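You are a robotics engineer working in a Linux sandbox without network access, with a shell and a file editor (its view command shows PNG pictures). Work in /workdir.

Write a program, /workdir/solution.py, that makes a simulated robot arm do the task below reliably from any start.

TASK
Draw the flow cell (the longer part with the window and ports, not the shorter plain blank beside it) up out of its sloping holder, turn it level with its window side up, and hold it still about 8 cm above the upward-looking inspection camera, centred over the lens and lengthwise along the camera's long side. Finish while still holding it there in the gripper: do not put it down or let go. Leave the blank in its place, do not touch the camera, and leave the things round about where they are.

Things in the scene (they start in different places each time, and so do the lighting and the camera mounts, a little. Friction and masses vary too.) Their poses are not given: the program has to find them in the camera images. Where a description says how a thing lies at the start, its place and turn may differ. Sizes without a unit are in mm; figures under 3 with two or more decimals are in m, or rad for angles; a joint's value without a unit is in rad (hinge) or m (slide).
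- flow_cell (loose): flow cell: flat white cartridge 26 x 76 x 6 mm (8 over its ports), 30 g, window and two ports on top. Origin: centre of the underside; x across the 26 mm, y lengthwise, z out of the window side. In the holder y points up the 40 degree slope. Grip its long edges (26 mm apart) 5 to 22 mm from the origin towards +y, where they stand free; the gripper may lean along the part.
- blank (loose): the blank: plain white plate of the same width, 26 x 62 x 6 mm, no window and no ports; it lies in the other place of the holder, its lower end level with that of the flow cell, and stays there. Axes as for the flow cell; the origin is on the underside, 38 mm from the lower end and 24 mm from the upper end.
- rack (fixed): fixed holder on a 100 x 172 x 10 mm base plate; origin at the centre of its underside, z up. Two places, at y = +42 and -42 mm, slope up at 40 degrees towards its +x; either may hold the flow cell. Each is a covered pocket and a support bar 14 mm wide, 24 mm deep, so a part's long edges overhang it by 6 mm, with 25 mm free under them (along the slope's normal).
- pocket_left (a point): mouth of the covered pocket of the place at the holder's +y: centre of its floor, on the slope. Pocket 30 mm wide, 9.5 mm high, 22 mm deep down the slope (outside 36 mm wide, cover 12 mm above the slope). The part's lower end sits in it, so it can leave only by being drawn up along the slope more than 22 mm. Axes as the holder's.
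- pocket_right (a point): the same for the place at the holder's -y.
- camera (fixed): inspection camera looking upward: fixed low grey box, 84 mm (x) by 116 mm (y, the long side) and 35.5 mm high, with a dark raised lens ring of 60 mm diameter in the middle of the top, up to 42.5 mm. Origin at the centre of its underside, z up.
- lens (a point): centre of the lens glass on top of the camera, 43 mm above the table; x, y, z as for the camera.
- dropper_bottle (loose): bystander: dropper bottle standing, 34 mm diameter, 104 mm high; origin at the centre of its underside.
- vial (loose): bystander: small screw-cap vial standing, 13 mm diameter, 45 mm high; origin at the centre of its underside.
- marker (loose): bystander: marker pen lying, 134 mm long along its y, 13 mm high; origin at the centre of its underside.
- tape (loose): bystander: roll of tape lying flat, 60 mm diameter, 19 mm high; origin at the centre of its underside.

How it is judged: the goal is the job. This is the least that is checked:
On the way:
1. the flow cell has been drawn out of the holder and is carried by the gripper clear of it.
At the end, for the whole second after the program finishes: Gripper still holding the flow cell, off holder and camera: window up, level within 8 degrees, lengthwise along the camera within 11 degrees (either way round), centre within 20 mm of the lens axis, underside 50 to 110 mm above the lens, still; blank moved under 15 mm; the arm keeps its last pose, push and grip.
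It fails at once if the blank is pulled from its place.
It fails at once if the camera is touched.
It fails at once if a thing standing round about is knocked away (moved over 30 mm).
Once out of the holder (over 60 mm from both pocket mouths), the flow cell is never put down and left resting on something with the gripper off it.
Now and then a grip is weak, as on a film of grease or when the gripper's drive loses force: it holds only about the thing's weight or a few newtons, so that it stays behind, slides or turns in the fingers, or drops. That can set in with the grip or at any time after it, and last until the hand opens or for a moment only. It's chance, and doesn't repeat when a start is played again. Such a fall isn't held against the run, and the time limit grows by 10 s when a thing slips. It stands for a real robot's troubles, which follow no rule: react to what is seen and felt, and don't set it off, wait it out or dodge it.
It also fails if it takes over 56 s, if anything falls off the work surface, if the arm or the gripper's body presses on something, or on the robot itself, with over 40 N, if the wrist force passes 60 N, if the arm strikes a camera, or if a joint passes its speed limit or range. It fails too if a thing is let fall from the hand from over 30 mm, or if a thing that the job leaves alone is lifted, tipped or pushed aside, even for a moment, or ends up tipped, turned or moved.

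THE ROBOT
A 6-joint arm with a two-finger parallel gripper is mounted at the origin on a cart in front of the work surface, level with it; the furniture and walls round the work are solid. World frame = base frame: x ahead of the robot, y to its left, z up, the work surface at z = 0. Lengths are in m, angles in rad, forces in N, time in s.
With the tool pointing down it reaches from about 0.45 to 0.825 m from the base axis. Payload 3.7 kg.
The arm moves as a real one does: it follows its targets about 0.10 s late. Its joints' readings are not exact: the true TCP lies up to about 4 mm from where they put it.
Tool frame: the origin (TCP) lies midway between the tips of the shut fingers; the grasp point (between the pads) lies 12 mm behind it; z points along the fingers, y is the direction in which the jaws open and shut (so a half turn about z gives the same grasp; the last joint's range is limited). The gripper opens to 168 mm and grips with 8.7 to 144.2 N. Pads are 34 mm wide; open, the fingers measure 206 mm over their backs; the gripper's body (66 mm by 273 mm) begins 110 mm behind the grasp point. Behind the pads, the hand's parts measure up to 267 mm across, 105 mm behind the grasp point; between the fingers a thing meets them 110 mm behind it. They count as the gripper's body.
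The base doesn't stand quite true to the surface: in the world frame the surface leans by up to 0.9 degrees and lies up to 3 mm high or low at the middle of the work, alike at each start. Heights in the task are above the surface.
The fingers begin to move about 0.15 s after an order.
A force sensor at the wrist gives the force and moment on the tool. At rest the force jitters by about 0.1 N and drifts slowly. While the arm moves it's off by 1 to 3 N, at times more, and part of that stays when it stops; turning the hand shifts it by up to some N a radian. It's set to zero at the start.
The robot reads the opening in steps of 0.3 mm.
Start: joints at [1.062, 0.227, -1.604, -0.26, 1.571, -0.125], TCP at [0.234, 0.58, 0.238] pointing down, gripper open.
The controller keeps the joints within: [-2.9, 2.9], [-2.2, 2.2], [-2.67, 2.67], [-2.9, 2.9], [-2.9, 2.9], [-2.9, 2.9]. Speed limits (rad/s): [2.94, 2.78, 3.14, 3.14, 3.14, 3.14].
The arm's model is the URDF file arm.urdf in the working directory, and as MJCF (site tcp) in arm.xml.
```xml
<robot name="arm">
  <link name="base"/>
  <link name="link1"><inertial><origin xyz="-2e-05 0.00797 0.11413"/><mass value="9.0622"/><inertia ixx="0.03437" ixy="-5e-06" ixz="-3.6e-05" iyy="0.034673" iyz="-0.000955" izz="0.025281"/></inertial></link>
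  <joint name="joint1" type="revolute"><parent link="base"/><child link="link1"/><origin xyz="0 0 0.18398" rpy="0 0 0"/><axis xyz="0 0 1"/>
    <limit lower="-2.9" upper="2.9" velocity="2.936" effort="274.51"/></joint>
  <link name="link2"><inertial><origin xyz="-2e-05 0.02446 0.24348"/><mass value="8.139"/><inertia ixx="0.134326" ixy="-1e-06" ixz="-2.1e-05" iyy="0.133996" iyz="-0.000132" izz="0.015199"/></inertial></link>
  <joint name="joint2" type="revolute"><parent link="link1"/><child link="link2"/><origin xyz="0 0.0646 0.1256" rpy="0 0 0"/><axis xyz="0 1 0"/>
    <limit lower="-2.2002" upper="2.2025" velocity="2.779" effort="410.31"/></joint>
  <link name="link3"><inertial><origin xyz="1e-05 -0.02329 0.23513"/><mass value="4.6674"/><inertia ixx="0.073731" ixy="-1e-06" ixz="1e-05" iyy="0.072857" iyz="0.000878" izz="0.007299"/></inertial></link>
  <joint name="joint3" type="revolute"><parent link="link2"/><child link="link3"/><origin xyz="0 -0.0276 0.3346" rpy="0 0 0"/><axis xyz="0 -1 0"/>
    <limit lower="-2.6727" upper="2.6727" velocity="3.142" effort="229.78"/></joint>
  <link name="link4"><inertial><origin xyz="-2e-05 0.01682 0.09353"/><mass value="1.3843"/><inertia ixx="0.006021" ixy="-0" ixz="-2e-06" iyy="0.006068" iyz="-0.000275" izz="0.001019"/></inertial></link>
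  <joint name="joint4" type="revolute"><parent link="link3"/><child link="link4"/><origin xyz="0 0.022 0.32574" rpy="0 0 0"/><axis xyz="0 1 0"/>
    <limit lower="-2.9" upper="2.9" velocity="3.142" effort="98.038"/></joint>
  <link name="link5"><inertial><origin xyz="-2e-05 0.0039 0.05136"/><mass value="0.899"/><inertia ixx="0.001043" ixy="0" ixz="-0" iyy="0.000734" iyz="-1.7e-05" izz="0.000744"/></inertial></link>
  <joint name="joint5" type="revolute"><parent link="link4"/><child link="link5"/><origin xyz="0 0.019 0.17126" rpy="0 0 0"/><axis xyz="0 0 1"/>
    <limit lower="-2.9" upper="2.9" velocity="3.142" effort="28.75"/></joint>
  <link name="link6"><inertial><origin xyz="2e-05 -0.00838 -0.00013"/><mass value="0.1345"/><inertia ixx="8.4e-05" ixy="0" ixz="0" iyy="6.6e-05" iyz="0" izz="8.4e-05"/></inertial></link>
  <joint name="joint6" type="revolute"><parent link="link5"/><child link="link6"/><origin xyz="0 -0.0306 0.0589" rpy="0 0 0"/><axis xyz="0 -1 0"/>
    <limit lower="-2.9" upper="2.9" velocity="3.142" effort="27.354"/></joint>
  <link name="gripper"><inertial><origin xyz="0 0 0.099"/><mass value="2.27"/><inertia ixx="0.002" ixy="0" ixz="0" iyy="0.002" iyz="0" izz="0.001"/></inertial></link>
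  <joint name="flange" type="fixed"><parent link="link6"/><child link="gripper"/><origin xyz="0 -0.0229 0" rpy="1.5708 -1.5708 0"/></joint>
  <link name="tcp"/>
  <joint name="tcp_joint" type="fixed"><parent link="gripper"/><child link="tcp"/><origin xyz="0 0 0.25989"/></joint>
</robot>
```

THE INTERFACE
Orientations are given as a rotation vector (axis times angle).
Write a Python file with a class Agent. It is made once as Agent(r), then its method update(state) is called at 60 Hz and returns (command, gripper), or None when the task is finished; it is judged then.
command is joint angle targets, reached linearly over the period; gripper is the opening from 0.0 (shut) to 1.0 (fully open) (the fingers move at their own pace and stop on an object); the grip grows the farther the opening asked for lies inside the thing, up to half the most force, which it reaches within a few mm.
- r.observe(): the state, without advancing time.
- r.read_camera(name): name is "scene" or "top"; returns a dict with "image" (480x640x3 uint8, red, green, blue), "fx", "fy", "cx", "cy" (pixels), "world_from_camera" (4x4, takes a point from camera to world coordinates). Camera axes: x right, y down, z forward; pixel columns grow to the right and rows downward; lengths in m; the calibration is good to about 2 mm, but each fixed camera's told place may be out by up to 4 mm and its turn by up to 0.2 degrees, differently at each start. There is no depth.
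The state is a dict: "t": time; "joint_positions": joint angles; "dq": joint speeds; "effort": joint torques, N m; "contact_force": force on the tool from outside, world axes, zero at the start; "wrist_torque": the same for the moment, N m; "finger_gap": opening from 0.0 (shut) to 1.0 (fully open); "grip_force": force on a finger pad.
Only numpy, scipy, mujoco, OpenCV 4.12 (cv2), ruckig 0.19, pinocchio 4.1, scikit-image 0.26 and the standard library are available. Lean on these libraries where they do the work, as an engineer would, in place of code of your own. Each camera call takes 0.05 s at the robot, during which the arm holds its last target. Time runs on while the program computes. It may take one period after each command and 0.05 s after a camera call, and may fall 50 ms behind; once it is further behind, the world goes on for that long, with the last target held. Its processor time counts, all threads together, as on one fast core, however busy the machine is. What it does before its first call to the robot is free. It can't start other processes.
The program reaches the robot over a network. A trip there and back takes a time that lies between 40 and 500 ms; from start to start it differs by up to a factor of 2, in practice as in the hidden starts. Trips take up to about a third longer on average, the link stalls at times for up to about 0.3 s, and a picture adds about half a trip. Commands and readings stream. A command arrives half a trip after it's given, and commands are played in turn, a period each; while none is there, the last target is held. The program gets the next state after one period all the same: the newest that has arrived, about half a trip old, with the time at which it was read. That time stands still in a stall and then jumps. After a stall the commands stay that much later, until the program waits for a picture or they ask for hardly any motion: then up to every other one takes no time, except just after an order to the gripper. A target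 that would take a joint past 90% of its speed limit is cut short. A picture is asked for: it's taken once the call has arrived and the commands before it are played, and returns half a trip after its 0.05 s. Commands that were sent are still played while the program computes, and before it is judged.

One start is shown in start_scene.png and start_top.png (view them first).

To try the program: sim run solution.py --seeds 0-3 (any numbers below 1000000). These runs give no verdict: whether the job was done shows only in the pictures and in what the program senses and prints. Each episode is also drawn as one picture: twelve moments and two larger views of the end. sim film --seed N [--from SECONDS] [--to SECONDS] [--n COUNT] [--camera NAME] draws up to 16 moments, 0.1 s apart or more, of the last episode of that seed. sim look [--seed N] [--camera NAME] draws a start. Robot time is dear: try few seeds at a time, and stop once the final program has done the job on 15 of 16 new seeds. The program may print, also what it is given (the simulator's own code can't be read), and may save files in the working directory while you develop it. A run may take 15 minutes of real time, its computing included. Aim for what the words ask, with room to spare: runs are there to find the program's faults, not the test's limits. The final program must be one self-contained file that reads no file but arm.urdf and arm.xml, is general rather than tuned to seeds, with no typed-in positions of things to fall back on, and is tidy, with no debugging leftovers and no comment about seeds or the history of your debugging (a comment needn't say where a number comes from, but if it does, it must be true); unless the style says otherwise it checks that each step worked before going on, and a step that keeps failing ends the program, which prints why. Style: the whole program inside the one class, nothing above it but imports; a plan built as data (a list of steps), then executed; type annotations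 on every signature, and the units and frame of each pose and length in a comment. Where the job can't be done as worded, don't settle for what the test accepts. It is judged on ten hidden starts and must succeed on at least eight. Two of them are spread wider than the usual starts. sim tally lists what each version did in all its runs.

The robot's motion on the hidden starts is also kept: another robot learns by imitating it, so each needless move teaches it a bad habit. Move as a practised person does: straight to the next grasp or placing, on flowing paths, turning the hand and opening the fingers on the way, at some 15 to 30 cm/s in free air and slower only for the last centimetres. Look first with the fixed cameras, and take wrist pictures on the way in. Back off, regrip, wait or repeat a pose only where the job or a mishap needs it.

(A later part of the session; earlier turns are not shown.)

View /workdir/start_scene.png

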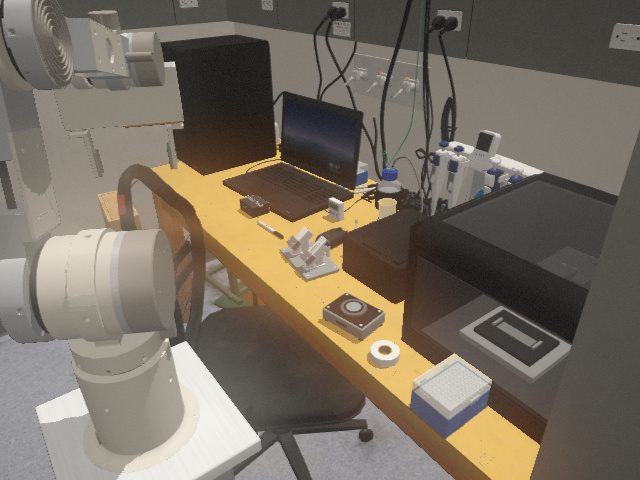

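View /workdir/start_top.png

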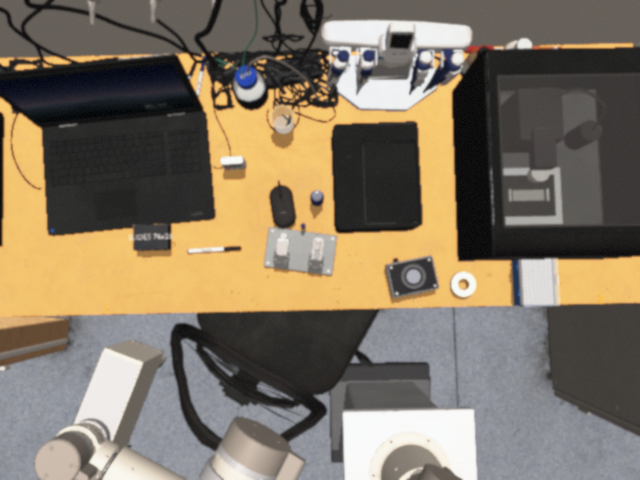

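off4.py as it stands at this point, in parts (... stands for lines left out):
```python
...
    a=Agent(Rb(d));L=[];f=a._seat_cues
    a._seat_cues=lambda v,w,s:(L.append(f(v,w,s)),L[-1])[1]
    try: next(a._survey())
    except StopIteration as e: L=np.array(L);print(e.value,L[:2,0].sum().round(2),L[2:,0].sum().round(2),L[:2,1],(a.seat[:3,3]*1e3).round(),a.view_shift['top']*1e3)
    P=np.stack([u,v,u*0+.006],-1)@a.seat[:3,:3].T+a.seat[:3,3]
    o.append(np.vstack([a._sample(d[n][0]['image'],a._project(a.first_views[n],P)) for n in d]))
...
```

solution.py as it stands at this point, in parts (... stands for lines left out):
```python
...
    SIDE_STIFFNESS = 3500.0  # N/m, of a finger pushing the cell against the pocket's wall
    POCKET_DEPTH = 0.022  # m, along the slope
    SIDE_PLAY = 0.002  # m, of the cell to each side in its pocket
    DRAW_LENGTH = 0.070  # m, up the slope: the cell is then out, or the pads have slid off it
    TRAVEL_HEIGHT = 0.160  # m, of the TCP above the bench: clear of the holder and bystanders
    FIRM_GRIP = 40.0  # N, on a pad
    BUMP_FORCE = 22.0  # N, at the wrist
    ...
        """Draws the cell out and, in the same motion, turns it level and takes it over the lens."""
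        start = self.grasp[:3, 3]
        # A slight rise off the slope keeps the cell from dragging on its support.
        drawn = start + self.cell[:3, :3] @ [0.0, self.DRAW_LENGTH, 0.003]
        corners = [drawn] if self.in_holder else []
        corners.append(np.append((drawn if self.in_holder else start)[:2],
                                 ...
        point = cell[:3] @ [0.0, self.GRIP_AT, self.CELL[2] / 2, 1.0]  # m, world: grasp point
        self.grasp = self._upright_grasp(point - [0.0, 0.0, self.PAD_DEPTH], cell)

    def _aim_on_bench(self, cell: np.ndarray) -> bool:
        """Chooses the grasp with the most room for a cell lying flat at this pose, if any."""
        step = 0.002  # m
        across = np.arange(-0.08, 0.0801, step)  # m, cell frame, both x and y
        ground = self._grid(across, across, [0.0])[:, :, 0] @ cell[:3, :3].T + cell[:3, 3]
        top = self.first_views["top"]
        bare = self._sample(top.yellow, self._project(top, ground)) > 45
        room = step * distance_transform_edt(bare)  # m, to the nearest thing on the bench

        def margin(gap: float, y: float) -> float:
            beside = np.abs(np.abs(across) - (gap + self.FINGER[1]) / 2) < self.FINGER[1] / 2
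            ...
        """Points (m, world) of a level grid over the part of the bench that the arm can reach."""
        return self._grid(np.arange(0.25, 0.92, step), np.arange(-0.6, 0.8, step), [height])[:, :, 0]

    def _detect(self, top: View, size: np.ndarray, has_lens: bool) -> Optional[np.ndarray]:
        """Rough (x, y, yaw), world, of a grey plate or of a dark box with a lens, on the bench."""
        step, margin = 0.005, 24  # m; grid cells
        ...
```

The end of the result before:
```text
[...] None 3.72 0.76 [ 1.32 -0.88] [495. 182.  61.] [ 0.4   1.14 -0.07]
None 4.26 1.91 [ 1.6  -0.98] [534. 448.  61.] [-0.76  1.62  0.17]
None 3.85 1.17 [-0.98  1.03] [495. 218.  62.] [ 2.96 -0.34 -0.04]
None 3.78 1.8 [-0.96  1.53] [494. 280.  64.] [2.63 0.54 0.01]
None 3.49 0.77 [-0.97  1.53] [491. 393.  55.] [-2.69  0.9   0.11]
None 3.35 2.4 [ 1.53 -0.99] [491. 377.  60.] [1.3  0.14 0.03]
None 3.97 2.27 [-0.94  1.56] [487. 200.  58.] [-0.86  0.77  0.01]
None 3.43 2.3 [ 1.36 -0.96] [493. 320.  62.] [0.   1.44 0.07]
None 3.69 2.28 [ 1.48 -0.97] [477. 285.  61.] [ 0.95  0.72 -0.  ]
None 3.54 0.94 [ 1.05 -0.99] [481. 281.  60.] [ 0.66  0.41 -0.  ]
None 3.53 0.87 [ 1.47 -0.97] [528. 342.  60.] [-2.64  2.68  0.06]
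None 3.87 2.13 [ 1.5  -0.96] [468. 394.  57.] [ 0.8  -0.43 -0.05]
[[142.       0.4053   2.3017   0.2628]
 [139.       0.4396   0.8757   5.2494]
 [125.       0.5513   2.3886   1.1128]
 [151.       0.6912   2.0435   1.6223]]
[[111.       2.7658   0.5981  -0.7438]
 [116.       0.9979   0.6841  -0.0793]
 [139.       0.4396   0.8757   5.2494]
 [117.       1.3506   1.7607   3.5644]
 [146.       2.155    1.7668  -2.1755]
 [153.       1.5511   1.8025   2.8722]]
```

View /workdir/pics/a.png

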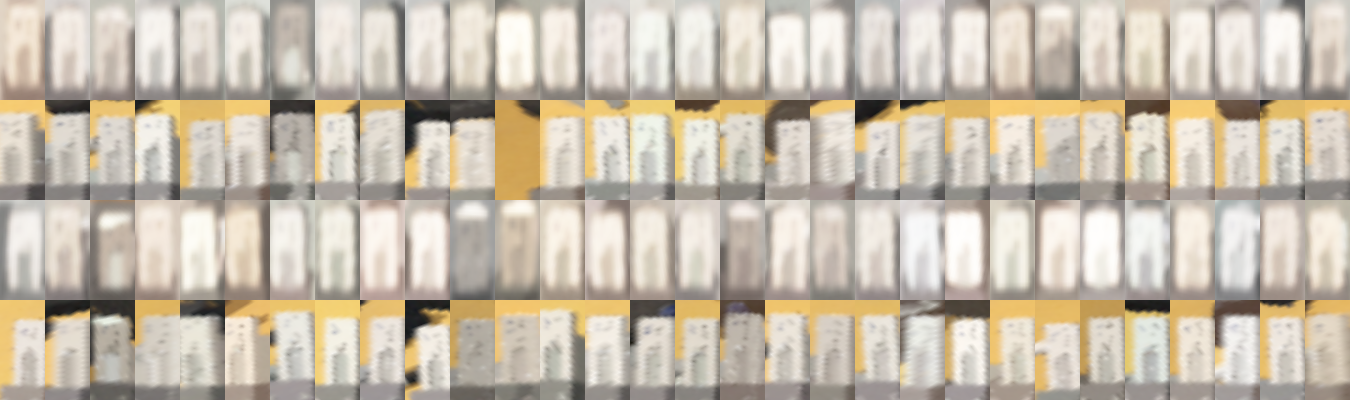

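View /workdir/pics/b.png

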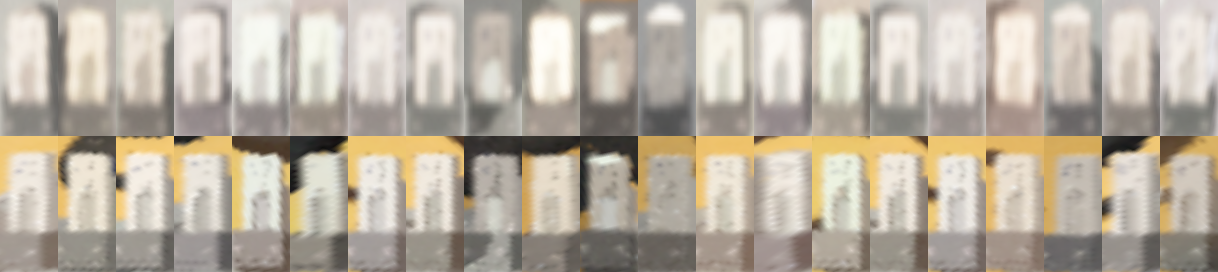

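```bash
cd /workdir; python3 - <<'E'
s=open('solution.py').read()
def rep(a,b):
    global s
    assert s.count(a)==1,(s.count(a),a);s=s.replace(a,b)
rep('''    DRAW_LENGTH = 0.070  # m, up the slope: the cell is then out, or the pads have slid off it
''','''    # m, up the slope. After the longest draw even a slipping cell is out of the pocket or the pads.
    DRAW_RANGE = (0.040, 0.070)
''')
rep('self.cell[:3, :3] @ [0.0, self.DRAW_LENGTH, 0.003]','self.cell[:3, :3] @ [0.0, 1.0, 0.04] * self._draw_length()')
rep('''    def _aim_on_bench''','''    def _draw_length(self) -> float:
        """How far (m) the hand can go up the slope without nearing things behind the holder."""
        across = self.seat[:3, 0]
        ahead = np.cross([0.0, 0.0, 1.0], across)
        distances = np.arange(0.054, 0.09, 0.002)  # m, level from the seat, past the plate's edge
        ground = self.seat[:3, 3] + self._grid(distances, np.linspace(-0.04, 0.04, 21)) @ [ahead, across]
        ground[..., 2] = self.bench_z
        taken = ~self._bare_bench(ground).all(axis=1)
        room = distances[taken].min(initial=np.inf) - (self.cell - self.seat)[:3, 3] @ ahead
        # The fingers' front edge starts 25 mm ahead of the cell's origin, and keeps 8 mm clear.
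        return float(np.clip((room - 0.033) / np.cos(self.SLOPE), *self.DRAW_RANGE))

    def _aim_on_bench''')
rep('''        top = self.first_views["top"]
        bare = self._sample(top.yellow, self._project(top, ground)) > 45
        room = step * distance_transform_edt(bare)  # m, to the nearest thing on the bench
''','''        room = step * distance_transform_edt(self._bare_bench(ground))  # m, to the nearest thing
''')
rep('''    def _detect(self''','''    def _bare_bench(self, points: np.ndarray) -> np.ndarray:
        """Whether the first top picture shows free bench at a grid of points (m, world)."""
        top = self.first_views["top"]
        return self._sample(top.yellow, self._project(top, points)) > 45

    def _detect(self''')
open('solution.py','w').write(s)
E
sed -i "s/a.view_shift\['top'\]\*1e3/round(a._draw_length()*1e3)/" off4.py; python3 off4.py | awk '{print $NF}' | tr '\n' ' '; awk 'length>100{print FILENAME": "FNR}' solution.py; cat solution.py | sed -n 1,480p
```

```bash
cd /workdir; sed -n '480,$p' solution.py
```

```text
70 46 70 70 70 51 70 70 40 70 70 70 40 70 70 70 70 70 64 69 70 solution.py: 344
solution.py: 625
solution.py: 696
solution.py: 719
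solution.py: 728
import itertools
from collections import deque
from typing import Any, Callable, Generator, NamedTuple, Optional

import cv2
import mujoco
import numpy as np
from ruckig import ControlInterface, InputParameter, OutputParameter, Result, Ruckig
from scipy.interpolate import CubicSpline
from scipy.ndimage import distance_transform_edt, gaussian_filter1d, map_coordinates
from scipy.optimize import least_squares
from scipy.spatial.transform import Rotation, Slerp


class Agent:
    """Draws the flow cell out of its holder and holds it level over the inspection camera.

    Lengths are in m, angles in rad, forces in N and times in s. A pose is a 4x4 matrix, in the
    world frame unless its comment names another. The holder, camera, cell and tool frames are
    those of the task description.
    """

    # An action yields once per control period and returns None, or the reason why it failed.
    Action = Generator[None, None, Optional[str]]

    class Step(NamedTuple):
        name: str
        action: Callable[[], "Agent.Action"]
        resume: str  # the step to go on with after a failure
        resume_if_weak: Optional[str] = None  # the same, if the failure is a weak grip
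        mishap_only: bool = False  # skipped unless a failure leads to it

    class View(NamedTuple):
        yellow: np.ndarray  # image, high on the bench top
        white: np.ndarray  # image, high on white and light grey things
        pale: np.ndarray  # image, sets white things off from the bench even in shadow
        matrix: np.ndarray  # 3x4, world point (m) to homogeneous pixel
        eye: np.ndarray  # m, world: the camera's centre

    PERIOD = 1 / 60  # s
    MAX_FAILURES = 4  # of any one step
    WEAK_GRIP = "the grip is weak"
    CELL_LOST = "the cell slipped out of the fingers"

    # Sizes (m) along each thing's own x, y, z; the origin is the centre of the underside.
    CELL = np.array([0.026, 0.076, 0.006])
    PLATE = np.array([0.100, 0.172, 0.010])
    CAMERA = np.array([0.084, 0.116, 0.0355])
    BLANK_END = 0.024  # m, cell frame: y at which the blank ends
    SLOPE = np.radians(40)
    SEAT = np.array([0.0025, 0.042, 0.057])  # m, holder frame: origin of a seated part (y is +-)
    HOLD_HEIGHT = 0.043 + 0.080  # m, camera frame: lens height plus the wanted distance

    STROKE = 0.168  # m, widest opening
    PAD_DEPTH = 0.012  # m, tool frame: from the grasp point to the TCP along z
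    GRIP_AT = 0.0135  # m, cell frame: y of the grasp point in the holder
    FINGER = np.array([0.034, 0.019])  # m, tool frame: a finger's size along x and y
    OPEN_GAP = 0.052  # m, opening on the way in, where there is room
    TOUCH_GAP = 0.0275  # m, opening at which only a hand that is off centre touches the cell
    SIDE_STIFFNESS = 3500.0  # N/m, of a finger pushing the cell against the pocket's wall
    POCKET_DEPTH = 0.022  # m, along the slope
    SIDE_PLAY = 0.002  # m, of the cell to each side in its pocket
    # m, up the slope. After the longest draw even a slipping cell is out of the pocket or the pads.
    DRAW_RANGE = (0.040, 0.070)
    TRAVEL_HEIGHT = 0.160  # m, of the TCP above the bench: clear of the holder and bystanders
    FIRM_GRIP = 40.0  # N, on a pad
    BUMP_FORCE = 22.0  # N, at the wrist

    FREE_SPEED = 0.28  # m/s
    NEAR_SPEED = 0.10  # m/s, close to things
    JOINT_SPEED = 1.5  # rad/s

    def __init__(self, r: Any) -> None:
        self.robot = r
        self.model = mujoco.MjModel.from_xml_path("arm.xml")
        self.data = mujoco.MjData(self.model)
        cv2.setNumThreads(1)

        self.state: dict[str, Any] = r.observe()
        self.history: deque[dict[str, Any]] = deque([self.state], maxlen=120)
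        self.joints = np.array(self.state["joint_positions"])  # rad, commanded
        self.opening = self.STROKE  # m, commanded
        self.home = self._tool_pose(self.joints)[:3, 3]  # m, world: the TCP at the start
        # m, world: straight ahead of the start, past the chair and out of the cameras' way.
        self.lookout = self.home + [0.17, 0.0, 0.0]

        self.view_shift = {"top": np.zeros(3), "scene": np.zeros(3)}  # m, world: mount corrections
        self.first_views: dict[str, Agent.View] = {}
        self.bench_z = 0.0  # m, world
        self.camera = np.eye(4)  # pose of the inspection camera
        self.seat = np.eye(4)  # pose of the cell when seated in the holder
        self.cell = np.eye(4)  # pose of the cell where it was last seen lying
        self.grasp = np.eye(4)  # pose of the tool for picking it up there
        self.entry_gap = self.OPEN_GAP  # m, opening for that grasp
        self.in_holder = True
        self.cell_in_tool = np.eye(4)  # pose of the held cell, tool frame

        self.plan = [
            self.Step("survey", self._survey, resume="survey"),
            self.Step("let go", self._let_go, resume="let go", mishap_only=True),
            self.Step("find again", self._find_again, resume="find again", mishap_only=True),
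            self.Step("reach", self._reach, resume="let go"),
            self.Step("grip", self._grip, resume="let go", resume_if_weak="grip"),
            self.Step("carry", self._carry, resume="let go", resume_if_weak="grip"),
            self.Step("confirm", self._confirm, resume="let go"),
        ]
        self.execution = self._execute()

    def update(self, state: dict[str, Any]) -> Optional[tuple[np.ndarray, float]]:
        self.state = state
        self.history.append(state)
        try:
            next(self.execution)
        except StopIteration:
            return None
        return self.joints.copy(), self.opening / self.STROKE

    def _execute(self) -> Generator[None, None, None]:
        """Runs the plan. A failed step leads to its resume step, until it has failed too often."""
        names = [step.name for step in self.plan]
        failures = dict.fromkeys(names, 0)
        index, recovering = 0, False
        while index < len(self.plan):
            step = self.plan[index]
            try:
                fault = None if step.mishap_only and not recovering else (yield from step.action())
            except ValueError as error:
                print(f"Giving up in step '{step.name}': {error}.")
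                return
            if fault is None:
                index += 1
                continue
            failures[step.name] += 1
            if failures[step.name] >= self.MAX_FAILURES:
                print(f"Giving up, step '{step.name}' keeps failing: {fault}.")
                return
            print(f"Step '{step.name}' failed at {self.state['t']:.1f} s: {fault}.")
            index = names.index(step.resume_if_weak if fault == self.WEAK_GRIP else step.resume)
            recovering = self.plan[index].mishap_only
        print("Done: the flow cell is held over the inspection camera.")

    # ---------------------------------------------------------------- steps

    def _survey(self) -> Action:
        """Finds the holder, the inspection camera and the place that holds the flow cell."""
        yield from ()
        top, scene = self._look("top"), self._look("scene")
        guess = self._detect(top, self.PLATE, has_lens=False)
        lens_guess = self._detect(top, self.CAMERA, has_lens=True)
        if guess is None or lens_guess is None:
            return "the holder or the inspection camera is not in the picture"
        from_top = self._fit_box(top, self.PLATE, guess, 0.0)
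        from_scene = self._fit_box(scene, self.PLATE, from_top, 0.0)
        if np.linalg.norm(from_scene[:2] - from_top[:2]) > 0.03:
            return "the cameras disagree on where the holder is"

        # The holder lies where the two lines of sight meet, near the nominal bench height. What
        # each line misses that point by is the error of that camera's mount.
        sights = {"top": (top, from_top), "scene": (scene, from_scene)}
        normal, right_side, lines = np.diag([0.0, 0.0, 0.4]), np.zeros(3), {}
        for name, (view, fit) in sights.items():
            point = np.array([fit[0], fit[1], 0.0])
            along = (point - view.eye) / np.linalg.norm(point - view.eye)
            across = np.eye(3) - np.outer(along, along)
            normal += across
            right_side += across @ point
            lines[name] = (across, point)
        origin = np.linalg.solve(normal, right_side)
        shifts = {name: across @ (origin - point) for name, (across, point) in lines.items()}
        top, scene = self._shifted(top, shifts["top"]), self._shifted(scene, shifts["scene"])
        holder = self._pose(origin, "z", 0.7 * from_top[2] + 0.3 * from_scene[2])

        # The plate looks the same after a half turn, so there are two pairs of places to compare.
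        seats = [[holder @ self._pose((0, 0, 0), "z", turn)
                  @ self._pose(self.SEAT * [1, side, 1], "ZX", (-np.pi / 2, self.SLOPE))
                  for side in (1, -1)] for turn in (0.0, np.pi)]
        cues = np.array([[self._seat_cues(top, scene, seat) for seat in pair] for pair in seats])
        facing = cues[:, :, 0].sum(axis=1).argmax()
        likeness = cues[facing, :, 1]
        if np.ptp(likeness) < 0.2:
            return "the flow cell cannot be told from the blank"

        x, y, yaw = self._fit_box(top, self.CAMERA, lens_guess, origin[2])
        # Of the two ways round, take the one in which the hand leans towards the holder.
        if np.dot([-np.sin(yaw), np.cos(yaw)], origin[:2] - [x, y]) < 0:
            yaw += np.pi
        self.camera = self._pose((x, y, origin[2]), "z", yaw)
        self.view_shift, self.bench_z = shifts, origin[2]
        self.first_views = {"top": top, "scene": scene}
        self.seat = seats[facing][likeness.argmax()]
        self._aim_in_holder(self.seat)
        return None

    def _reach(self) -> Action:
        """Brings the fingers down on both sides of the cell."""
        self.opening = self.entry_gap
        here, target = self._tool_pose(self.joints)[:3, 3], self.grasp[:3, 3]
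        height = np.clip(here[2], target[2] + 0.06, self.bench_z + self.TRAVEL_HEIGHT + 0.02)
        corners = [np.array([target[0], target[1], height])]
        if np.linalg.norm(here - self.home) < 0.01:
            corners.insert(0, self.lookout)
        straight = 0.07 if self.in_holder else 0.11  # m, by which the hand must have turned
        fault = yield from self._move(corners, self.grasp, turn=(0.0, straight), near=(0.0, 0.025))
        if fault is None and not self.in_holder:
            fault = yield from self._feel_for_bench()
        return fault

    def _grip(self) -> Action:
        """Closes almost to the cell's width, centres the hand by feel, and then squeezes."""
        yield from self._open_hand()
        if self._distance_from_grasp() > 0.001:  # after a draw that was broken off
            yield from self._move([], self.grasp, near=(0.0, 0.025))
        self.opening = self.TOUCH_GAP
        unloaded = self._force()  # N, world: the sensor's reading before anything is touched
        for _ in range(self._ticks(2.0)):
            yield
            if self._gap() > self.entry_gap - 0.005:
                unloaded = self._force()
            elif self._fingers_stopped():
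                break
        jaw_axis = self.grasp[:3, 1]
        for _ in range(3):
            push = (self._force(3) - unloaded) @ jaw_axis  # N
            if abs(push) < 0.9:
                break
            shift = min(abs(push) / self.SIDE_STIFFNESS + self.SIDE_PLAY, 0.007)  # m
            yield from self._nudge(np.sign(push) * shift * jaw_axis)
            if abs(push) < 10.0:
                break
            yield from self._settle()
        if self._gap() > self.CELL[0] + 0.007:
            return "the fingers are stopped by something wider than the cell"

        self.opening = 0.0
        firm_readings = 0
        for _ in range(self._ticks(1.3)):
            yield
            firm_readings = firm_readings + 1 if self._grip_is_firm() else 0
            if firm_readings > 3 or not self._holding():
                break
        if not self._holding():
            return "there is nothing between the fingers"
        if not self._grip_is_firm():
            return self.WEAK_GRIP
        for _ in range(3):
            load = self._force(2) - unloaded  # N, world: from a cell wedged in its pocket
            if np.linalg.norm(load) < 0.75 * self.BUMP_FORCE:
                break
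            yield from self._nudge(0.0015 * load / np.linalg.norm(load))
            yield from self._settle()

        self.cell_in_tool = np.linalg.inv(self.grasp) @ self.cell
        self.cell_in_tool[1, 3] = 0.0  # the jaws centre the cell, wherever it was thought to be
        return None

    def _carry(self) -> Action:
        """Draws the cell out and, in the same motion, turns it level and takes it over the lens."""
        start = self.grasp[:3, 3]
        # A slight rise off the slope keeps the cell from dragging on its support.
        drawn = start + self.cell[:3, :3] @ [0.0, 1.0, 0.04] * self._draw_length()
        corners = [drawn] if self.in_holder else []
        corners.append(np.append((drawn if self.in_holder else start)[:2],
                                 self.bench_z + self.TRAVEL_HEIGHT))

        def watch() -> Optional[str]:
            still_seated = self.in_holder and self._distance_from_grasp() < self.POCKET_DEPTH
            if still_seated and self._holding() and not self._grip_is_firm():
                return self.WEAK_GRIP
            return self._cell_lost()

        straight = 0.085 if self.in_holder else 0.11  # m, before the hand may turn
        return (yield from self._move(corners, self._holding_pose(), turn=(straight, 0.0),
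                                      near=(0.06, 0.0), watch=watch))

    def _confirm(self) -> Action:
        """Looks at the held cell, and makes up for it if it has slid or turned in the fingers."""
        for earlier_looks in range(4):
            yield from self._settle()
            views = [self._look("top"), self._look("scene")]
            yield
            if not self._holding():
                return self.CELL_LOST
            tool = self._tool_pose(self.state["joint_positions"])
            seen = self._find_in_hand(views, tool)
            if seen is None:
                raise ValueError("the cell is in the fingers but cannot be made out there")
            offset = seen[:3, 3] - self.camera[:3, 3] - [0.0, 0.0, self.HOLD_HEIGHT]  # m, world
            tilt = np.arccos(min(seen[2, 2], 1.0))
            if np.linalg.norm(offset[:2]) < 0.010 and abs(offset[2]) < 0.015 and tilt < 0.08:
                if self._grip_is_firm() or earlier_looks:
                    return None
                continue  # in a weak grip, it takes a second look to know that it is still
            print(f"The cell is {1000 * np.linalg.norm(offset):.0f} mm and "
                  f"{np.degrees(tilt):.0f} degrees off: correcting.")
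            self.cell_in_tool = np.linalg.inv(tool) @ seen
            fault = yield from self._move([], self._holding_pose(), watch=self._cell_lost)
            if fault is not None:
                return fault
        raise ValueError("the cell keeps moving in the fingers")

    def _let_go(self) -> Action:
        """Opens the hand and lifts it clear, unless that would drop the cell."""
        tool = self._tool_pose(self.joints)
        lies_here = self._distance_from_grasp() < self.POCKET_DEPTH
        if self._holding() and self._gap() < self.CELL[0] + 0.002 and not lies_here:
            raise ValueError("the hand is blocked while it carries the cell")
        yield from self._open_hand()
        if tool[2, 3] > self.grasp[2, 3] + 0.04:
            return None
        tool[2, 3] += 0.06
        return (yield from self._move([], tool, near=(0.02, 0.0)))

    def _find_again(self) -> Action:
        """Looks for the lost cell: first in the holder, then, with the arm aside, on the bench."""
        yield from self._settle()
        if self.in_holder and self._find_in_holder({"scene": self._look("scene")}):
            return None
        here = self._tool_pose(self.joints)[:3, 3]
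        if np.linalg.norm(here - self.lookout) > 0.01:
            aside = self._pose(self.lookout, "x", np.pi)
            rise = np.array([here[0], here[1], max(here[2] + 0.03, self.TRAVEL_HEIGHT + 0.03)])
            fault = yield from self._move([rise], self._nearer_half_turn(aside))
            if fault is not None:
                return fault
            yield from self._settle()
        views = {name: self._look(name) for name in ("top", "scene")}
        if self._find_in_holder(views) or self._find_on_bench(views["top"]):
            return None
        return "the cell lies neither in the holder nor flat and free on the bench"

    # ---------------------------------------------------------------- grasps

    def _aim_in_holder(self, cell: np.ndarray) -> None:
        """Chooses the grasp for a cell at this pose on the slope."""
        self.in_holder, self.cell, self.entry_gap = True, cell, self.OPEN_GAP
        point = cell[:3] @ [0.0, self.GRIP_AT, self.CELL[2] / 2, 1.0]  # m, world: grasp point
        self.grasp = self._upright_grasp(point - [0.0, 0.0, self.PAD_DEPTH], cell)

    def _draw_length(self) -> float:
        """How far (m) the hand can go up the slope without nearing things behind the holder."""
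        across = self.seat[:3, 0]
        ahead = np.cross([0.0, 0.0, 1.0], across)
        distances = np.arange(0.054, 0.09, 0.002)  # m, level from the seat, past the plate's edge
        ground = self.seat[:3, 3] + self._grid(distances, np.linspace(-0.04, 0.04, 21)) @ [ahead, across]
        ground[..., 2] = self.bench_z
        taken = ~self._bare_bench(ground).all(axis=1)
        room = distances[taken].min(initial=np.inf) - (self.cell - self.seat)[:3, 3] @ ahead
        # The fingers' front edge starts 25 mm ahead of the cell's origin, and keeps 8 mm clear.
        return float(np.clip((room - 0.033) / np.cos(self.SLOPE), *self.DRAW_RANGE))

    def _aim_on_bench(self, cell: np.ndarray) -> bool:
        """Chooses the grasp with the most room for a cell lying flat at this pose, if any."""
        step = 0.002  # m
        across = np.arange(-0.08, 0.0801, step)  # m, cell frame, both x and y
        ground = self._grid(across, across, [0.0])[:, :, 0] @ cell[:3, :3].T + cell[:3, 3]
        room = step * distance_transform_edt(self._bare_bench(ground))  # m, to the nearest thing

        def margin(gap: float, y: float) -> float:
            beside = np.abs(np.abs(across) - (gap + self.FINGER[1]) / 2) < self.FINGER[1] / 2
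            along = np.abs(across - y) < self.FINGER[0] / 2
            return min(room[np.ix_(beside, along)].min(), (gap - self.CELL[0]) / 2) - abs(y) / 20

        best, gap, y = max((margin(gap, y), gap, y)
                           for gap in np.arange(0.036, self.OPEN_GAP, 0.002)
                           for y in np.arange(-0.028, 0.029, 0.002))
        if best <= 0:
            return False
        self.in_holder, self.cell, self.entry_gap = False, cell, gap
        tcp = np.append((cell @ [0.0, y, 0.0, 1.0])[:2], self.bench_z + 0.009)
        self.grasp = self._upright_grasp(tcp, cell)
        return True

    def _upright_grasp(self, tcp: np.ndarray, cell: np.ndarray) -> np.ndarray:
        """Tool pose at tcp (m, world), pointing down, with the jaws across the cell's width."""
        yaw = np.arctan2(cell[1, 0], cell[0, 0]) + np.pi / 2
        return self._nearer_half_turn(self._pose(tcp, "ZX", (yaw, np.pi)))

    def _nearer_half_turn(self, tool: np.ndarray) -> np.ndarray:
        """Of a downward tool pose and its half turn, the one with the last joint nearer zero."""
        if tool[:2, 0] @ tool[:2, 3] < 0:
            return tool @ self._pose((0, 0, 0), "z", np.pi)
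        return tool

    def _holding_pose(self) -> np.ndarray:
        """Tool pose that puts the held cell level over the lens, either way round."""
        options = [self.camera @ self._pose((0, 0, self.HOLD_HEIGHT), "z", turn)
                   @ np.linalg.inv(self.cell_in_tool) for turn in (0.0, np.pi)]
        leans = [-tool[:3, 2] @ self.camera[:3, 1] for tool in options]  # towards the holder
        body_edges = np.array([[x, 0.0, -0.117, 1.0] for x in (-0.033, 0.033)])  # m, tool frame
        if (body_edges @ options[0][2]).min() < self.bench_z + 0.11:
            raise ValueError("the cell has turned too far in the fingers to be held level")
        if abs(leans[0]) > 0.4:
            return options[int(np.argmax(leans))]
        hand_x = self._tool_pose(self.joints)[:3, 0]
        return options[int(np.argmax([tool[:3, 0] @ hand_x for tool in options]))]

    # ---------------------------------------------------------------- senses

    def _gap(self) -> float:
        """Measured opening, m."""
        return self.state["finger_gap"] * self.STROKE

    def _holding(self) -> bool:
        return self._gap() > self.CELL[0] - 0.004

    def _distance_from_grasp(self) -> float:
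        """How far (m) the commanded TCP is from that of the chosen grasp."""
        return float(np.linalg.norm(self._tool_pose(self.joints)[:3, 3] - self.grasp[:3, 3]))

    def _cell_lost(self) -> Optional[str]:
        return None if self._holding() else self.CELL_LOST

    def _grip_is_firm(self) -> bool:
        return self.state["grip_force"] > self.FIRM_GRIP

    def _force(self, count: int = 4) -> np.ndarray:
        """Force on the tool (N, world), averaged over the newest readings."""
        return np.mean([state["contact_force"] for state in list(self.history)[-count:]], axis=0)

    def _fingers_stopped(self) -> bool:
        earlier = [s for s in self.history if s["t"] < self.state["t"] - 0.06][-1]
        return abs(earlier["finger_gap"] * self.STROKE - self._gap()) < 0.0007

    # ---------------------------------------------------------------- motion

    def _ticks(self, duration: float) -> int:
        return round(duration / self.PERIOD)

    @staticmethod
    def _pose(position: Any, axes: str, angles: Any) -> np.ndarray:
        """Pose from a position (m) and Euler angles (rad)."""
        pose = np.eye(4)
        pose[:3, :3] = Rotation.from_euler(axes, angles).as_matrix()
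        pose[:3, 3] = position
        return pose

    def _tool_pose(self, joints: np.ndarray) -> np.ndarray:
        self.data.qpos[:] = joints
        mujoco.mj_kinematics(self.model, self.data)
        pose = np.eye(4)
        pose[:3, :3] = self.data.site_xmat[0].reshape(3, 3)
        pose[:3, 3] = self.data.site_xpos[0]
        return pose

    def _solve_joints(self, position: np.ndarray, rotation: np.ndarray,
                      guess: np.ndarray) -> np.ndarray:
        """Joint angles near the guess that put the tool at this position (m) and rotation."""
        joints, jacobian = guess.copy(), np.zeros((6, 6))
        for _ in range(30):
            now = self._tool_pose(joints)
            turn = cv2.Rodrigues(rotation @ now[:3, :3].T)[0].ravel()
            error = np.concatenate([position - now[:3, 3], turn])
            if np.abs(error).max() < 2e-5:
                if np.all(np.abs(joints) < self.model.jnt_range[:, 1] - 0.03):
                    return joints
                break
            mujoco.mj_comPos(self.model, self.data)
            mujoco.mj_jacSite(self.model, self.data, jacobian[:3], jacobian[3:], 0)
            joints += np.linalg.solve(jacobian.T @ jacobian + 1e-5 * np.eye(6), jacobian.T @ error)
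        raise ValueError(f"the arm cannot reach {np.round(position, 3)} m with the hand so turned")

    @staticmethod
    def _rounded_path(points: list[np.ndarray], count: int) -> tuple[np.ndarray, float]:
        """Evenly spaced points (m, world) along a polyline with rounded corners; its length."""
        legs = np.linalg.norm(np.diff(points, axis=0), axis=1) + 1e-9
        share = np.linspace(0.0, 1.0, 30)[:, None]
        pieces = [points[0][None]]
        for i in range(1, len(points) - 1):
            before = 0.5 * legs[i - 1]
            after = min(0.6 * legs[i], 0.12) if i == len(points) - 2 else 0.5 * legs[i]
            entry = points[i] + (points[i - 1] - points[i]) * before / legs[i - 1]
            leave = points[i] + (points[i + 1] - points[i]) * after / legs[i]
            pieces.append((1 - share) ** 2 * entry + 2 * share * (1 - share) * points[i]
                          + share ** 2 * leave)
        dense = np.vstack(pieces + [points[-1][None]])
        arc = np.append(0.0, np.cumsum(np.linalg.norm(np.diff(dense, axis=0), axis=1)))
        even = np.linspace(0.0, arc[-1], count)
        return np.column_stack([np.interp(even, arc, axis) for axis in dense.T]), arc[-1]

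    def _joint_path(self, corners: list[np.ndarray], goal: np.ndarray, turn: tuple[float, float],
```

```text
    def _joint_path(self, corners: list[np.ndarray], goal: np.ndarray, turn: tuple[float, float],
                    near: tuple[float, float]) -> CubicSpline:
        """Joint angles as a function of the time (s) the path would take at cruising speed."""
        count = 70
        start = self._tool_pose(self.joints)
        points, length = self._rounded_path([start[:3, 3], *corners, goal[:3, 3]], count)
        length = max(length, 1e-6)
        arc = np.linspace(0.0, length, count)
        hold = np.minimum(turn, 0.6 * length)
        progress = np.clip((arc - hold[0]) / (length - hold.sum()), 0.0, 1.0)
        ends = Rotation.from_matrix([start[:3, :3], goal[:3, :3]])
        rotations = Slerp([0.0, 1.0], ends)(0.5 - 0.5 * np.cos(np.pi * progress)).as_matrix()
        joints = [self.joints]
        for point, rotation in zip(points[1:], rotations[1:]):
            joints.append(self._solve_joints(point, rotation, joints[-1]))

        step = arc[1]
        middle = arc[1:] - step / 2
        speed = np.full(count - 1, self.FREE_SPEED)
        for zone, distance in ((near[0], middle), (near[1], length - middle)):
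            if zone > 0:
                speed = np.minimum(speed, self.NEAR_SPEED + 3.0 * np.maximum(distance - zone, 0))
        bend = np.linalg.norm(np.diff(points, 2, axis=0), axis=1) / step ** 2  # 1/m
        speed[1:] = np.minimum(speed[1:], np.sqrt(0.8 / (bend + 1e-6)))
        times = np.maximum(step / speed,
                           np.abs(np.diff(joints, axis=0)).max(axis=1) / self.JOINT_SPEED)
        times = gaussian_filter1d(times, 2.0, mode="nearest") + 1e-5
        return CubicSpline(np.append(0.0, np.cumsum(times)), joints)

    def _move(self, corners: list[np.ndarray], goal: np.ndarray,
              turn: tuple[float, float] = (0.0, 0.0), near: tuple[float, float] = (0.0, 0.0),
              watch: Optional[Callable[[], Optional[str]]] = None) -> Action:
        """Moves the TCP round the corners (m, world) to the goal pose in one flowing motion.

        turn and near are lengths (m) at the start and the end of the path over which the hand
        does not turn, and over which it goes slowly. The motion stops early if the hand meets
        something, or if watch returns a reason.
        """
        path = self._joint_path(corners, goal, turn, near)
        timer, request, output = Ruckig(1, self.PERIOD), InputParameter(1), OutputParameter(1)
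        request.target_position = [path.x[-1]]
        request.max_velocity, request.max_acceleration, request.max_jerk = [1.0], [2.5], [12.0]
        fault = None
        while True:
            result = timer.update(request, output)
            output.pass_to_input(request)
            self.joints = path(min(output.new_position[0], path.x[-1]))
            yield
            if np.linalg.norm(self._force(2)) > self.BUMP_FORCE:
                yield from self._back_off()
                return "the hand met something"
            if fault is None and watch is not None and (fault := watch()) is not None:
                request.control_interface = ControlInterface.Velocity
                request.max_acceleration, request.max_jerk = [7.0], [80.0]
            elif result != Result.Working:
                return fault

    def _open_hand(self) -> Generator[None, None, None]:
        self.opening = self.entry_gap
        for _ in range(self._ticks(1.5)):
            if self._gap() > self.entry_gap - 0.004:
                return
            yield

    def _glide(self, joints: np.ndarray, duration: float) -> Generator[None, None, None]:
        """Makes a short smooth move to these joint angles."""
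        start = self.joints
        for share in np.linspace(0.0, 1.0, self._ticks(duration) + 1)[1:]:
            self.joints = start + (joints - start) * (0.5 - 0.5 * np.cos(np.pi * share))
            yield

    def _nudge(self, shift: np.ndarray, duration: float = 0.25) -> Generator[None, None, None]:
        """Shifts the hand, and the grasp with it, by a few mm (shift in m, world)."""
        self.grasp = self._tool_pose(self.joints)
        self.grasp[:3, 3] += shift
        yield from self._glide(
            self._solve_joints(self.grasp[:3, 3], self.grasp[:3, :3], self.joints), duration)

    def _back_off(self) -> Generator[None, None, None]:
        """Returns to where the arm was when it last felt no more than a light force."""
        light = [state for state in self.history
                 if np.linalg.norm(state["contact_force"]) < 0.3 * self.BUMP_FORCE]
        joints = np.array((light[-1] if light else self.history[0])["joint_positions"])
        yield from self._glide(joints, max(0.25, 2.0 * np.abs(joints - self.joints).max()))
        yield from self._settle()

    def _settle(self) -> Generator[None, None, None]:
        """Waits until the readings show that the arm has caught up with its target and rests."""
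        target = self._tool_pose(self.joints)[:3, 3]
        for _ in range(self._ticks(0.8)):
            yield
            lag = np.linalg.norm(self._tool_pose(self.state["joint_positions"])[:3, 3] - target)
            if lag < 0.001 and np.abs(self.state["dq"]).max() < 0.02:
                return

    def _feel_for_bench(self) -> Action:
        """Lowers the fingertips until they touch the bench, and lifts them just off it."""
        yield from self._settle()
        unloaded = self._force()
        while self.grasp[2, 3] > self.bench_z - 0.008:
            lead = self._tool_pose(self.state["joint_positions"])[2, 3] - self.grasp[2, 3]  # m
            if self._force(2)[2] - unloaded[2] > 1.5:
                yield from self._nudge(np.array([0.0, 0.0, lead + 0.0007]), 0.08)
                return None
            if lead < 0.0005:  # the bench is stiff and the readings come late
                self.grasp[2, 3] -= 0.002 * self.PERIOD
            self.joints = self._solve_joints(self.grasp[:3, 3], self.grasp[:3, :3], self.joints)
            yield
        return "the fingers do not get down to the bench"

    # ---------------------------------------------------------------- vision

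    def _look(self, name: str) -> View:
        shot = self.robot.read_camera(name)
        red, green, blue = cv2.split(shot["image"].astype(np.float32))
        lens = np.array([[shot["fx"], 0, shot["cx"]], [0, shot["fy"], shot["cy"]], [0, 0, 1]])
        mount = np.asarray(shot["world_from_camera"])
        yellow = (red + green) / 2 - blue
        view = self.View(yellow, blue, blue - 0.8 * yellow, lens @ np.linalg.inv(mount)[:3],
                         mount[:3, 3])
        return self._shifted(view, self.view_shift[name])

    def _shifted(self, view: View, shift: np.ndarray) -> View:
        """The same picture with its camera moved by shift (m, world)."""
        return view._replace(matrix=view.matrix @ self._pose(-shift, "z", 0.0),
                             eye=view.eye + shift)

    @staticmethod
    def _project(view: View, points: np.ndarray) -> np.ndarray:
        """Pixels (column, row) of points (m, world)."""
        scaled = points.reshape(-1, 3) @ view.matrix[:, :3].T + view.matrix[:, 3]
        return (scaled[:, :2] / scaled[:, 2:]).reshape(*points.shape[:-1], 2)

    @staticmethod
    def _sample(image: np.ndarray, pixels: np.ndarray) -> np.ndarray:
        """Image values at a two-dimensional array of pixels (column, row)."""
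        return cv2.remap(image, pixels.astype(np.float32), None, cv2.INTER_LINEAR)

    @staticmethod
    def _grid(*axes: Any) -> np.ndarray:
        """All combinations of the values on the axes, indexed by axis, as the last dimension."""
        return np.stack(np.meshgrid(*axes, indexing="ij"), axis=-1)

    def _bench_grid(self, step: float, height: float) -> np.ndarray:
        """Points (m, world) of a level grid over the part of the bench that the arm can reach."""
        return self._grid(np.arange(0.25, 0.92, step), np.arange(-0.6, 0.8, step), [height])[:, :, 0]

    def _bare_bench(self, points: np.ndarray) -> np.ndarray:
        """Whether the first top picture shows free bench at a grid of points (m, world)."""
        top = self.first_views["top"]
        return self._sample(top.yellow, self._project(top, points)) > 45

    def _detect(self, top: View, size: np.ndarray, has_lens: bool) -> Optional[np.ndarray]:
        """Rough (x, y, yaw), world, of a grey plate or of a dark box with a lens, on the bench."""
        step, margin = 0.005, 24  # m; grid cells
        grid = self._bench_grid(step, size[2])
        pixels = self._project(top, grid)
        bench = np.clip((self._sample(top.yellow, pixels) - 30) / 40, 0, 1)
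        white = self._sample(top.white, pixels)
        light = np.clip((white - 60) / 50, 0, 1) * (1 - bench)
        dark = np.clip((160 - white) / 50, 0, 1) * (1 - bench)
        spot = np.clip((white - cv2.GaussianBlur(white, (0, 0), 4)) / 30, 0, 1) * (1 - bench)
        rim = np.array([p for p in itertools.product((-1, -0.6, -0.2, 0.2, 0.6, 1), repeat=2)
                        if max(abs(p[0]), abs(p[1])) == 1])
        # Each cue is a map and the points (m, the thing's frame) at which it should be high.
        cues = [(bench, rim * (size[:2] / 2 + 0.008)),
                (dark if has_lens else light, rim * (size[:2] / 2 - 0.008))]
        if has_lens:
            cues.append((spot, rim[::3] * 0.008))
        rows, columns = np.array(bench.shape) - 2 * margin
        best, found = 0.4, None
        for yaw in np.radians(np.arange(-90, 90, 6)):
            turn = self._pose((0, 0, 0), "z", yaw)[:2, :2]
            score = np.ones((rows, columns), np.float32)
            for image, points in cues:
                offsets = np.round(points @ turn.T / step).astype(int) + margin
                score *= sum(image[i:i + rows, j:j + columns] for i, j in offsets) / len(offsets)
            i, j = np.unravel_index(score.argmax(), score.shape)
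            if score[i, j] > best:
                best = score[i, j]
                found = np.append(grid[i + margin, j + margin, :2], yaw)
        return found

    def _fit_box(self, view: View, size: np.ndarray, guess: np.ndarray, z: float) -> np.ndarray:
        """Refines (x, y, yaw), world, of a box standing at height z (m) by its outline."""
        corners = self._grid((-0.5, 0.5), (-0.5, 0.5), (0, 1)).reshape(-1, 3) * size

        def pixels_of(place: np.ndarray, points: np.ndarray) -> np.ndarray:
            pose = self._pose((place[0], place[1], z), "z", place[2])
            return self._project(view, points @ pose[:3, :3].T + pose[:3, 3])

        def misfit(place: np.ndarray, points: np.ndarray, normals: np.ndarray,
                   edges: np.ndarray) -> np.ndarray:
            return np.sum((pixels_of(place, points) - edges) * normals, axis=1)

        place = guess
        for reach in (6.0, 3.0, 2.5):  # pixels searched to each side of the outline
            outline = pixels_of(place, corners)
            hull = cv2.convexHull(outline.astype(np.float32), returnPoints=False)[:, 0]
            points, normals = [], []
            for i, j in zip(hull, np.roll(hull, -1)):
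                side = outline[j] - outline[i]
                length = np.linalg.norm(side)
                if length < 6:
                    continue
                normal = np.array([side[1], -side[0]]) / length
                normal *= np.sign(normal @ (outline[i] - outline.mean(axis=0)))
                for share in np.linspace(0.1, 0.9, int(length / 1.5)):
                    points.append(corners[i] + share * (corners[j] - corners[i]))
                    normals.append(normal)
            points, normals = np.array(points), np.array(normals)
            centres, offsets = pixels_of(place, points), np.arange(-reach, reach + 0.01, 0.25)
            lines = centres[:, None] + normals[:, None] * offsets[:, None]
            profile = map_coordinates(view.yellow, [lines[..., 1], lines[..., 0]], order=1)
            rise = np.diff(profile, axis=1)
            weight = np.clip(rise - 0.4 * rise.max(axis=1, keepdims=True), 0, None) + 1e-9
            edges = centres + normals * (weight @ (offsets[1:] - 0.125) / weight.sum(axis=1))[:, None]
            clear = profile[:, -1] - profile[:, 0] > 40  # the bench shows beyond the edge
            if clear.sum() < 10:
                raise ValueError("the outline of the holder or the inspection camera is hidden")
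            place = least_squares(misfit, place, loss="cauchy", f_scale=0.5, xtol=1e-4,
                                  x_scale=[0.001, 0.001, 0.01],
                                  args=(points[clear], normals[clear], edges[clear])).x
        return place

    def _seat_cues(self, top: View, scene: View, seat: np.ndarray) -> tuple[float, float]:
        """Evidence that a part, and that the flow cell in particular, lies at this seat pose.

        Neighbouring patches are compared by their ratio, which shadows do not change much.
        """
        def level(view: Agent.View, xs: Any, y0: float, y1: float) -> np.ndarray:
            """Log paleness at each of xs, from y0 to y1 on the face (m, cell frame)."""
            points = self._grid(xs, np.linspace(y0, y1, 7), [self.CELL[2]])[:, :, 0]
            pixels = self._project(view, points @ seat[:3, :3].T + seat[:3, 3])
            return np.log(np.maximum(self._sample(view.pale, pixels), 0) + 20)

        def ends_at(y: float) -> float:
            """How clearly the side view shows background beyond y (m, cell frame)."""
            lanes = np.linspace(-0.008, 0.008, 7)
            drop = level(scene, lanes, y - 0.008, y - 0.004) - level(scene, lanes, y + 0.004, y + 0.008)
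            return float(np.clip(drop, 0.0, 1.0).mean())

        cell_end, blank_end = ends_at(self.CELL[1] / 2), ends_at(self.BLANK_END)
        part, cell = max(cell_end, blank_end), cell_end - blank_end
        for view in (top, scene):
            left, window, right = level(view, (-0.009, 0.0, 0.009), -0.010, 0.004)
            part += np.mean([left, right]) - level(view, (-0.008, 0, 0.008), -0.034, -0.024).mean()
            # The window is darker than both its sides in the light, and brighter in shadow.
            stands_out = np.maximum(np.minimum(left, right) - window, window - np.maximum(left, right))
            cell += 2 * np.clip(np.median(stands_out), 0.0, 0.15)
        return part, cell

    def _hidden_by_arm(self, view: View) -> np.ndarray:
        """Mask of the pixels in which the arm, the hand's body or its nearer finger is seen."""
        tool = self._tool_pose(self.state["joint_positions"])
        links = self.data.xpos[2:7].copy()  # m, world: the joints from the shoulder to the wrist
        side = np.sign((view.eye - tool[:3, 3]) @ tool[:3, 1])
        pad = self._gap() / 2
        # Boxes as their x, y and z ranges (m, tool frame): finger, body, wrist.
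        boxes = [((-0.018, 0.018), (side * pad, side * (pad + 0.02)), (-0.12, 0.0)),
                 ((-0.036, 0.036), (-0.14, 0.14), (-0.26, -0.115)),
                 ((-0.045, 0.045), (-0.045, 0.045), (-0.36, -0.26))]
        solids = [self._grid(*box).reshape(-1, 3) @ tool[:3, :3].T + tool[:3, 3] for box in boxes]
        cube = self._grid(*[(-0.05, 0.05)] * 3).reshape(-1, 3)
        solids += [np.vstack([a + cube, b + cube]) for a, b in zip(links, links[1:])]
        mask = np.zeros(view.white.shape, np.float32)
        for solid in solids:
            hull = cv2.convexHull(np.round(self._project(view, solid)).astype(np.int32))
            cv2.fillConvexPoly(mask, hull, 1.0)
        return mask

    def _outline_contrast(self, view: View, hidden: np.ndarray,
                          poses: np.ndarray) -> tuple[np.ndarray, np.ndarray]:
        """For each cell pose, the light-on-dark evidence along its outline and the share seen."""
        ring = np.array([(-0.5, -0.5), (0.5, -0.5), (0.5, 0.5), (-0.5, 0.5)])
        corners = np.array([(*xy, z) for z in (1, 0) for xy in ring]) * self.CELL
        points = (poses[:, :3, :3] @ corners.T).transpose(0, 2, 1) + poses[:, None, :3, 3]
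        pixels = self._project(view, points).astype(np.float32)
        face, underside = pixels[:, :4], pixels[:, 4:]
        sides = np.roll(face, -1, axis=1) - face
        normals = sides[..., ::-1] * np.float32([1, -1])
        normals /= np.linalg.norm(normals, axis=2, keepdims=True) + 1e-6
        normals *= np.sign(np.sum(normals * (face - face.mean(axis=1, keepdims=True)), axis=2,
                                  keepdims=True))
        flank = np.maximum(np.sum((underside - face) * normals, axis=2, keepdims=True), 0)
        counts = (5, 9, 5, 9)
        side = np.repeat(np.arange(4), counts)
        share = np.concatenate([(np.arange(n) + 0.7) / (n + 0.4) for n in counts])
        edge = face[:, side] + sides[:, side] * share.astype(np.float32)[:, None]
        inner = edge - 1.1 * normals[:, side]
        outer = edge + (normals * (flank + 1.1))[:, side]
        seen = 1 - self._sample(hidden, inner)
        contrast = np.tanh((self._sample(view.pale, inner) - self._sample(view.pale, outer)) / 80)
        return (contrast * seen).mean(axis=1), seen.mean(axis=1)

    def _fit_cell(self, views: list[View], frame: np.ndarray, axis: int, starts: np.ndarray,
                  steps: np.ndarray) -> tuple[np.ndarray, float, float]:
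        """Searches for the cell's outline; returns its pose, the evidence and the share seen.

        A candidate is a shift (m) along the x, y, z of the frame (a pose) and a turn (rad) about
        that frame's given axis. The best starts are refined, beginning with the given steps.
        """
        masks = [self._hidden_by_arm(view) for view in views]

        def rate(candidates: np.ndarray) -> tuple[np.ndarray, np.ndarray, np.ndarray]:
            poses = np.tile(np.eye(4), (len(candidates), 1, 1))
            poses[:, :3, :3] = Rotation.from_rotvec(candidates[:, 3:] * np.eye(3)[axis]).as_matrix()
            poses[:, :3, 3] = candidates[:, :3]
            poses = frame @ poses
            evidence, seen = np.mean([self._outline_contrast(view, mask, poses)
                                      for view, mask in zip(views, masks)], axis=0)
            return poses, evidence, seen

        candidates = starts.reshape(-1, 4)
        moves = self._grid(*[(-s, 0, s) if s else (0,) for s in steps]).reshape(-1, 4)
        for scale, keep in ((1.0, 12), (0.7, 6), (0.4, 3), (0.25, 2), (0.15, 1)):
            best = candidates[np.argsort(rate(candidates)[1])[-keep:]]
            candidates = np.unique((best[:, None] + scale * moves).reshape(-1, 4).round(6), axis=0)
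        poses, evidence, seen = rate(candidates)
        i = evidence.argmax()
        return poses[i], evidence[i], seen[i]

    def _find_in_hand(self, views: list[View], tool: np.ndarray) -> Optional[np.ndarray]:
        """Pose of the held cell, which can only slide and turn in the plane of the pads."""
        expected = tool @ self.cell_in_tool
        steps = np.array([0.002, 0.002, 0.002, 0.05])
        starts = self._grid([0.0], np.arange(-0.044, 0.045, 0.004), np.arange(-0.036, 0.021, 0.004),
                            np.radians(np.arange(-60, 91, 10))).reshape(-1, 4)
        # Only poses in which part of the cell's centre line lies between the pads can be held.
        along = np.linspace(-0.5, 0.5, 20)[:, None] * self.CELL[1]
        line = np.stack([np.zeros((len(along), len(starts))),
                         starts[:, 1] + along * np.cos(starts[:, 3]),
                         starts[:, 2] + along * np.sin(starts[:, 3])], axis=-1)
        line = line @ self.cell_in_tool[:3, :3].T + self.cell_in_tool[:3, 3]  # m, tool frame
        on_pads = ((np.abs(line[..., 0]) < self.FINGER[0] / 2 + 0.004)
                   & (np.abs(line[..., 2] + 0.02) < 0.026)).any(axis=0)
        unmoved = self._fit_cell(views, expected, 0, np.zeros(4), steps)
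        moved = self._fit_cell(views, expected, 0, starts[on_pads], steps)
        pose, evidence, seen = moved if moved[1] > unmoved[1] + 0.08 else unmoved
        return pose if evidence > 0.3 * seen and seen > 0.15 else None

    def _find_in_holder(self, views: dict[str, View]) -> bool:
        """Aims at the cell if it shows on its slope as it first did, seated or partly drawn."""
        # m, cell frame: the part of the face that stands out of the pocket, and a little beyond.
        patch = self._grid(np.linspace(-0.010, 0.010, 9), np.linspace(-0.012, 0.043, 40),
                           [self.CELL[2]])[:, :, 0] @ self.seat[:3, :3].T + self.seat[:3, 3]
        slides = np.arange(0.0, 0.036, 0.001)  # m, up the slope
        matches = []
        for name, view in views.items():
            pixels = [self._project(view, patch + slide * self.seat[:3, 1]) for slide in slides]
            if self._sample(self._hidden_by_arm(view), pixels[0]).max() > 0:
                continue
            first = self._sample(self.first_views[name].white, pixels[0])
            matches.append([cv2.matchTemplate(self._sample(view.white, shifted), first,
                                              cv2.TM_CCOEFF_NORMED)[0, 0] for shifted in pixels])
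        match = np.mean(matches, axis=0) if matches else np.zeros(1)
        if match.max() < 0.7:
            return False
        self._aim_in_holder(self.seat @ self._pose((0, slides[match.argmax()], 0), "z", 0.0))
        return True

    def _find_on_bench(self, top: View) -> bool:
        """Aims at the cell if it lies flat on the bench with room for the fingers beside it."""
        before = self.first_views["top"]
        grid = self._bench_grid(0.004, self.bench_z + self.CELL[2])
        now = self._project(top, grid)
        appeared = ((self._sample(top.pale - before.pale, now) > 60)
                    & (self._sample(top.yellow, now) < 50)
                    & (self._sample(self._hidden_by_arm(top), now) == 0))
        blobs = cv2.morphologyEx(appeared.astype(np.uint8), cv2.MORPH_CLOSE, np.ones((3, 3)))
        _, _, stats, centres = cv2.connectedComponentsWithStats(blobs)
        spots = [grid[round(row), round(column)] for (column, row), area
                 in zip(centres, stats[:, cv2.CC_STAT_AREA]) if 40 < area < 300]
        around = np.arange(-0.012, 0.013, 0.004)
        for spot in spots:
            frame = self._pose((spot[0], spot[1], self.bench_z), "z", 0.0)
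            starts = self._grid(around, around, [0.0], np.radians(np.arange(-90, 90, 7.5)))
            cell, evidence, _ = self._fit_cell([top], frame, 2, starts,
                                               np.array([0.002, 0.002, 0.0, 0.05]))
            if evidence > 0.55:
                return self._aim_on_bench(cell)
        return False
```

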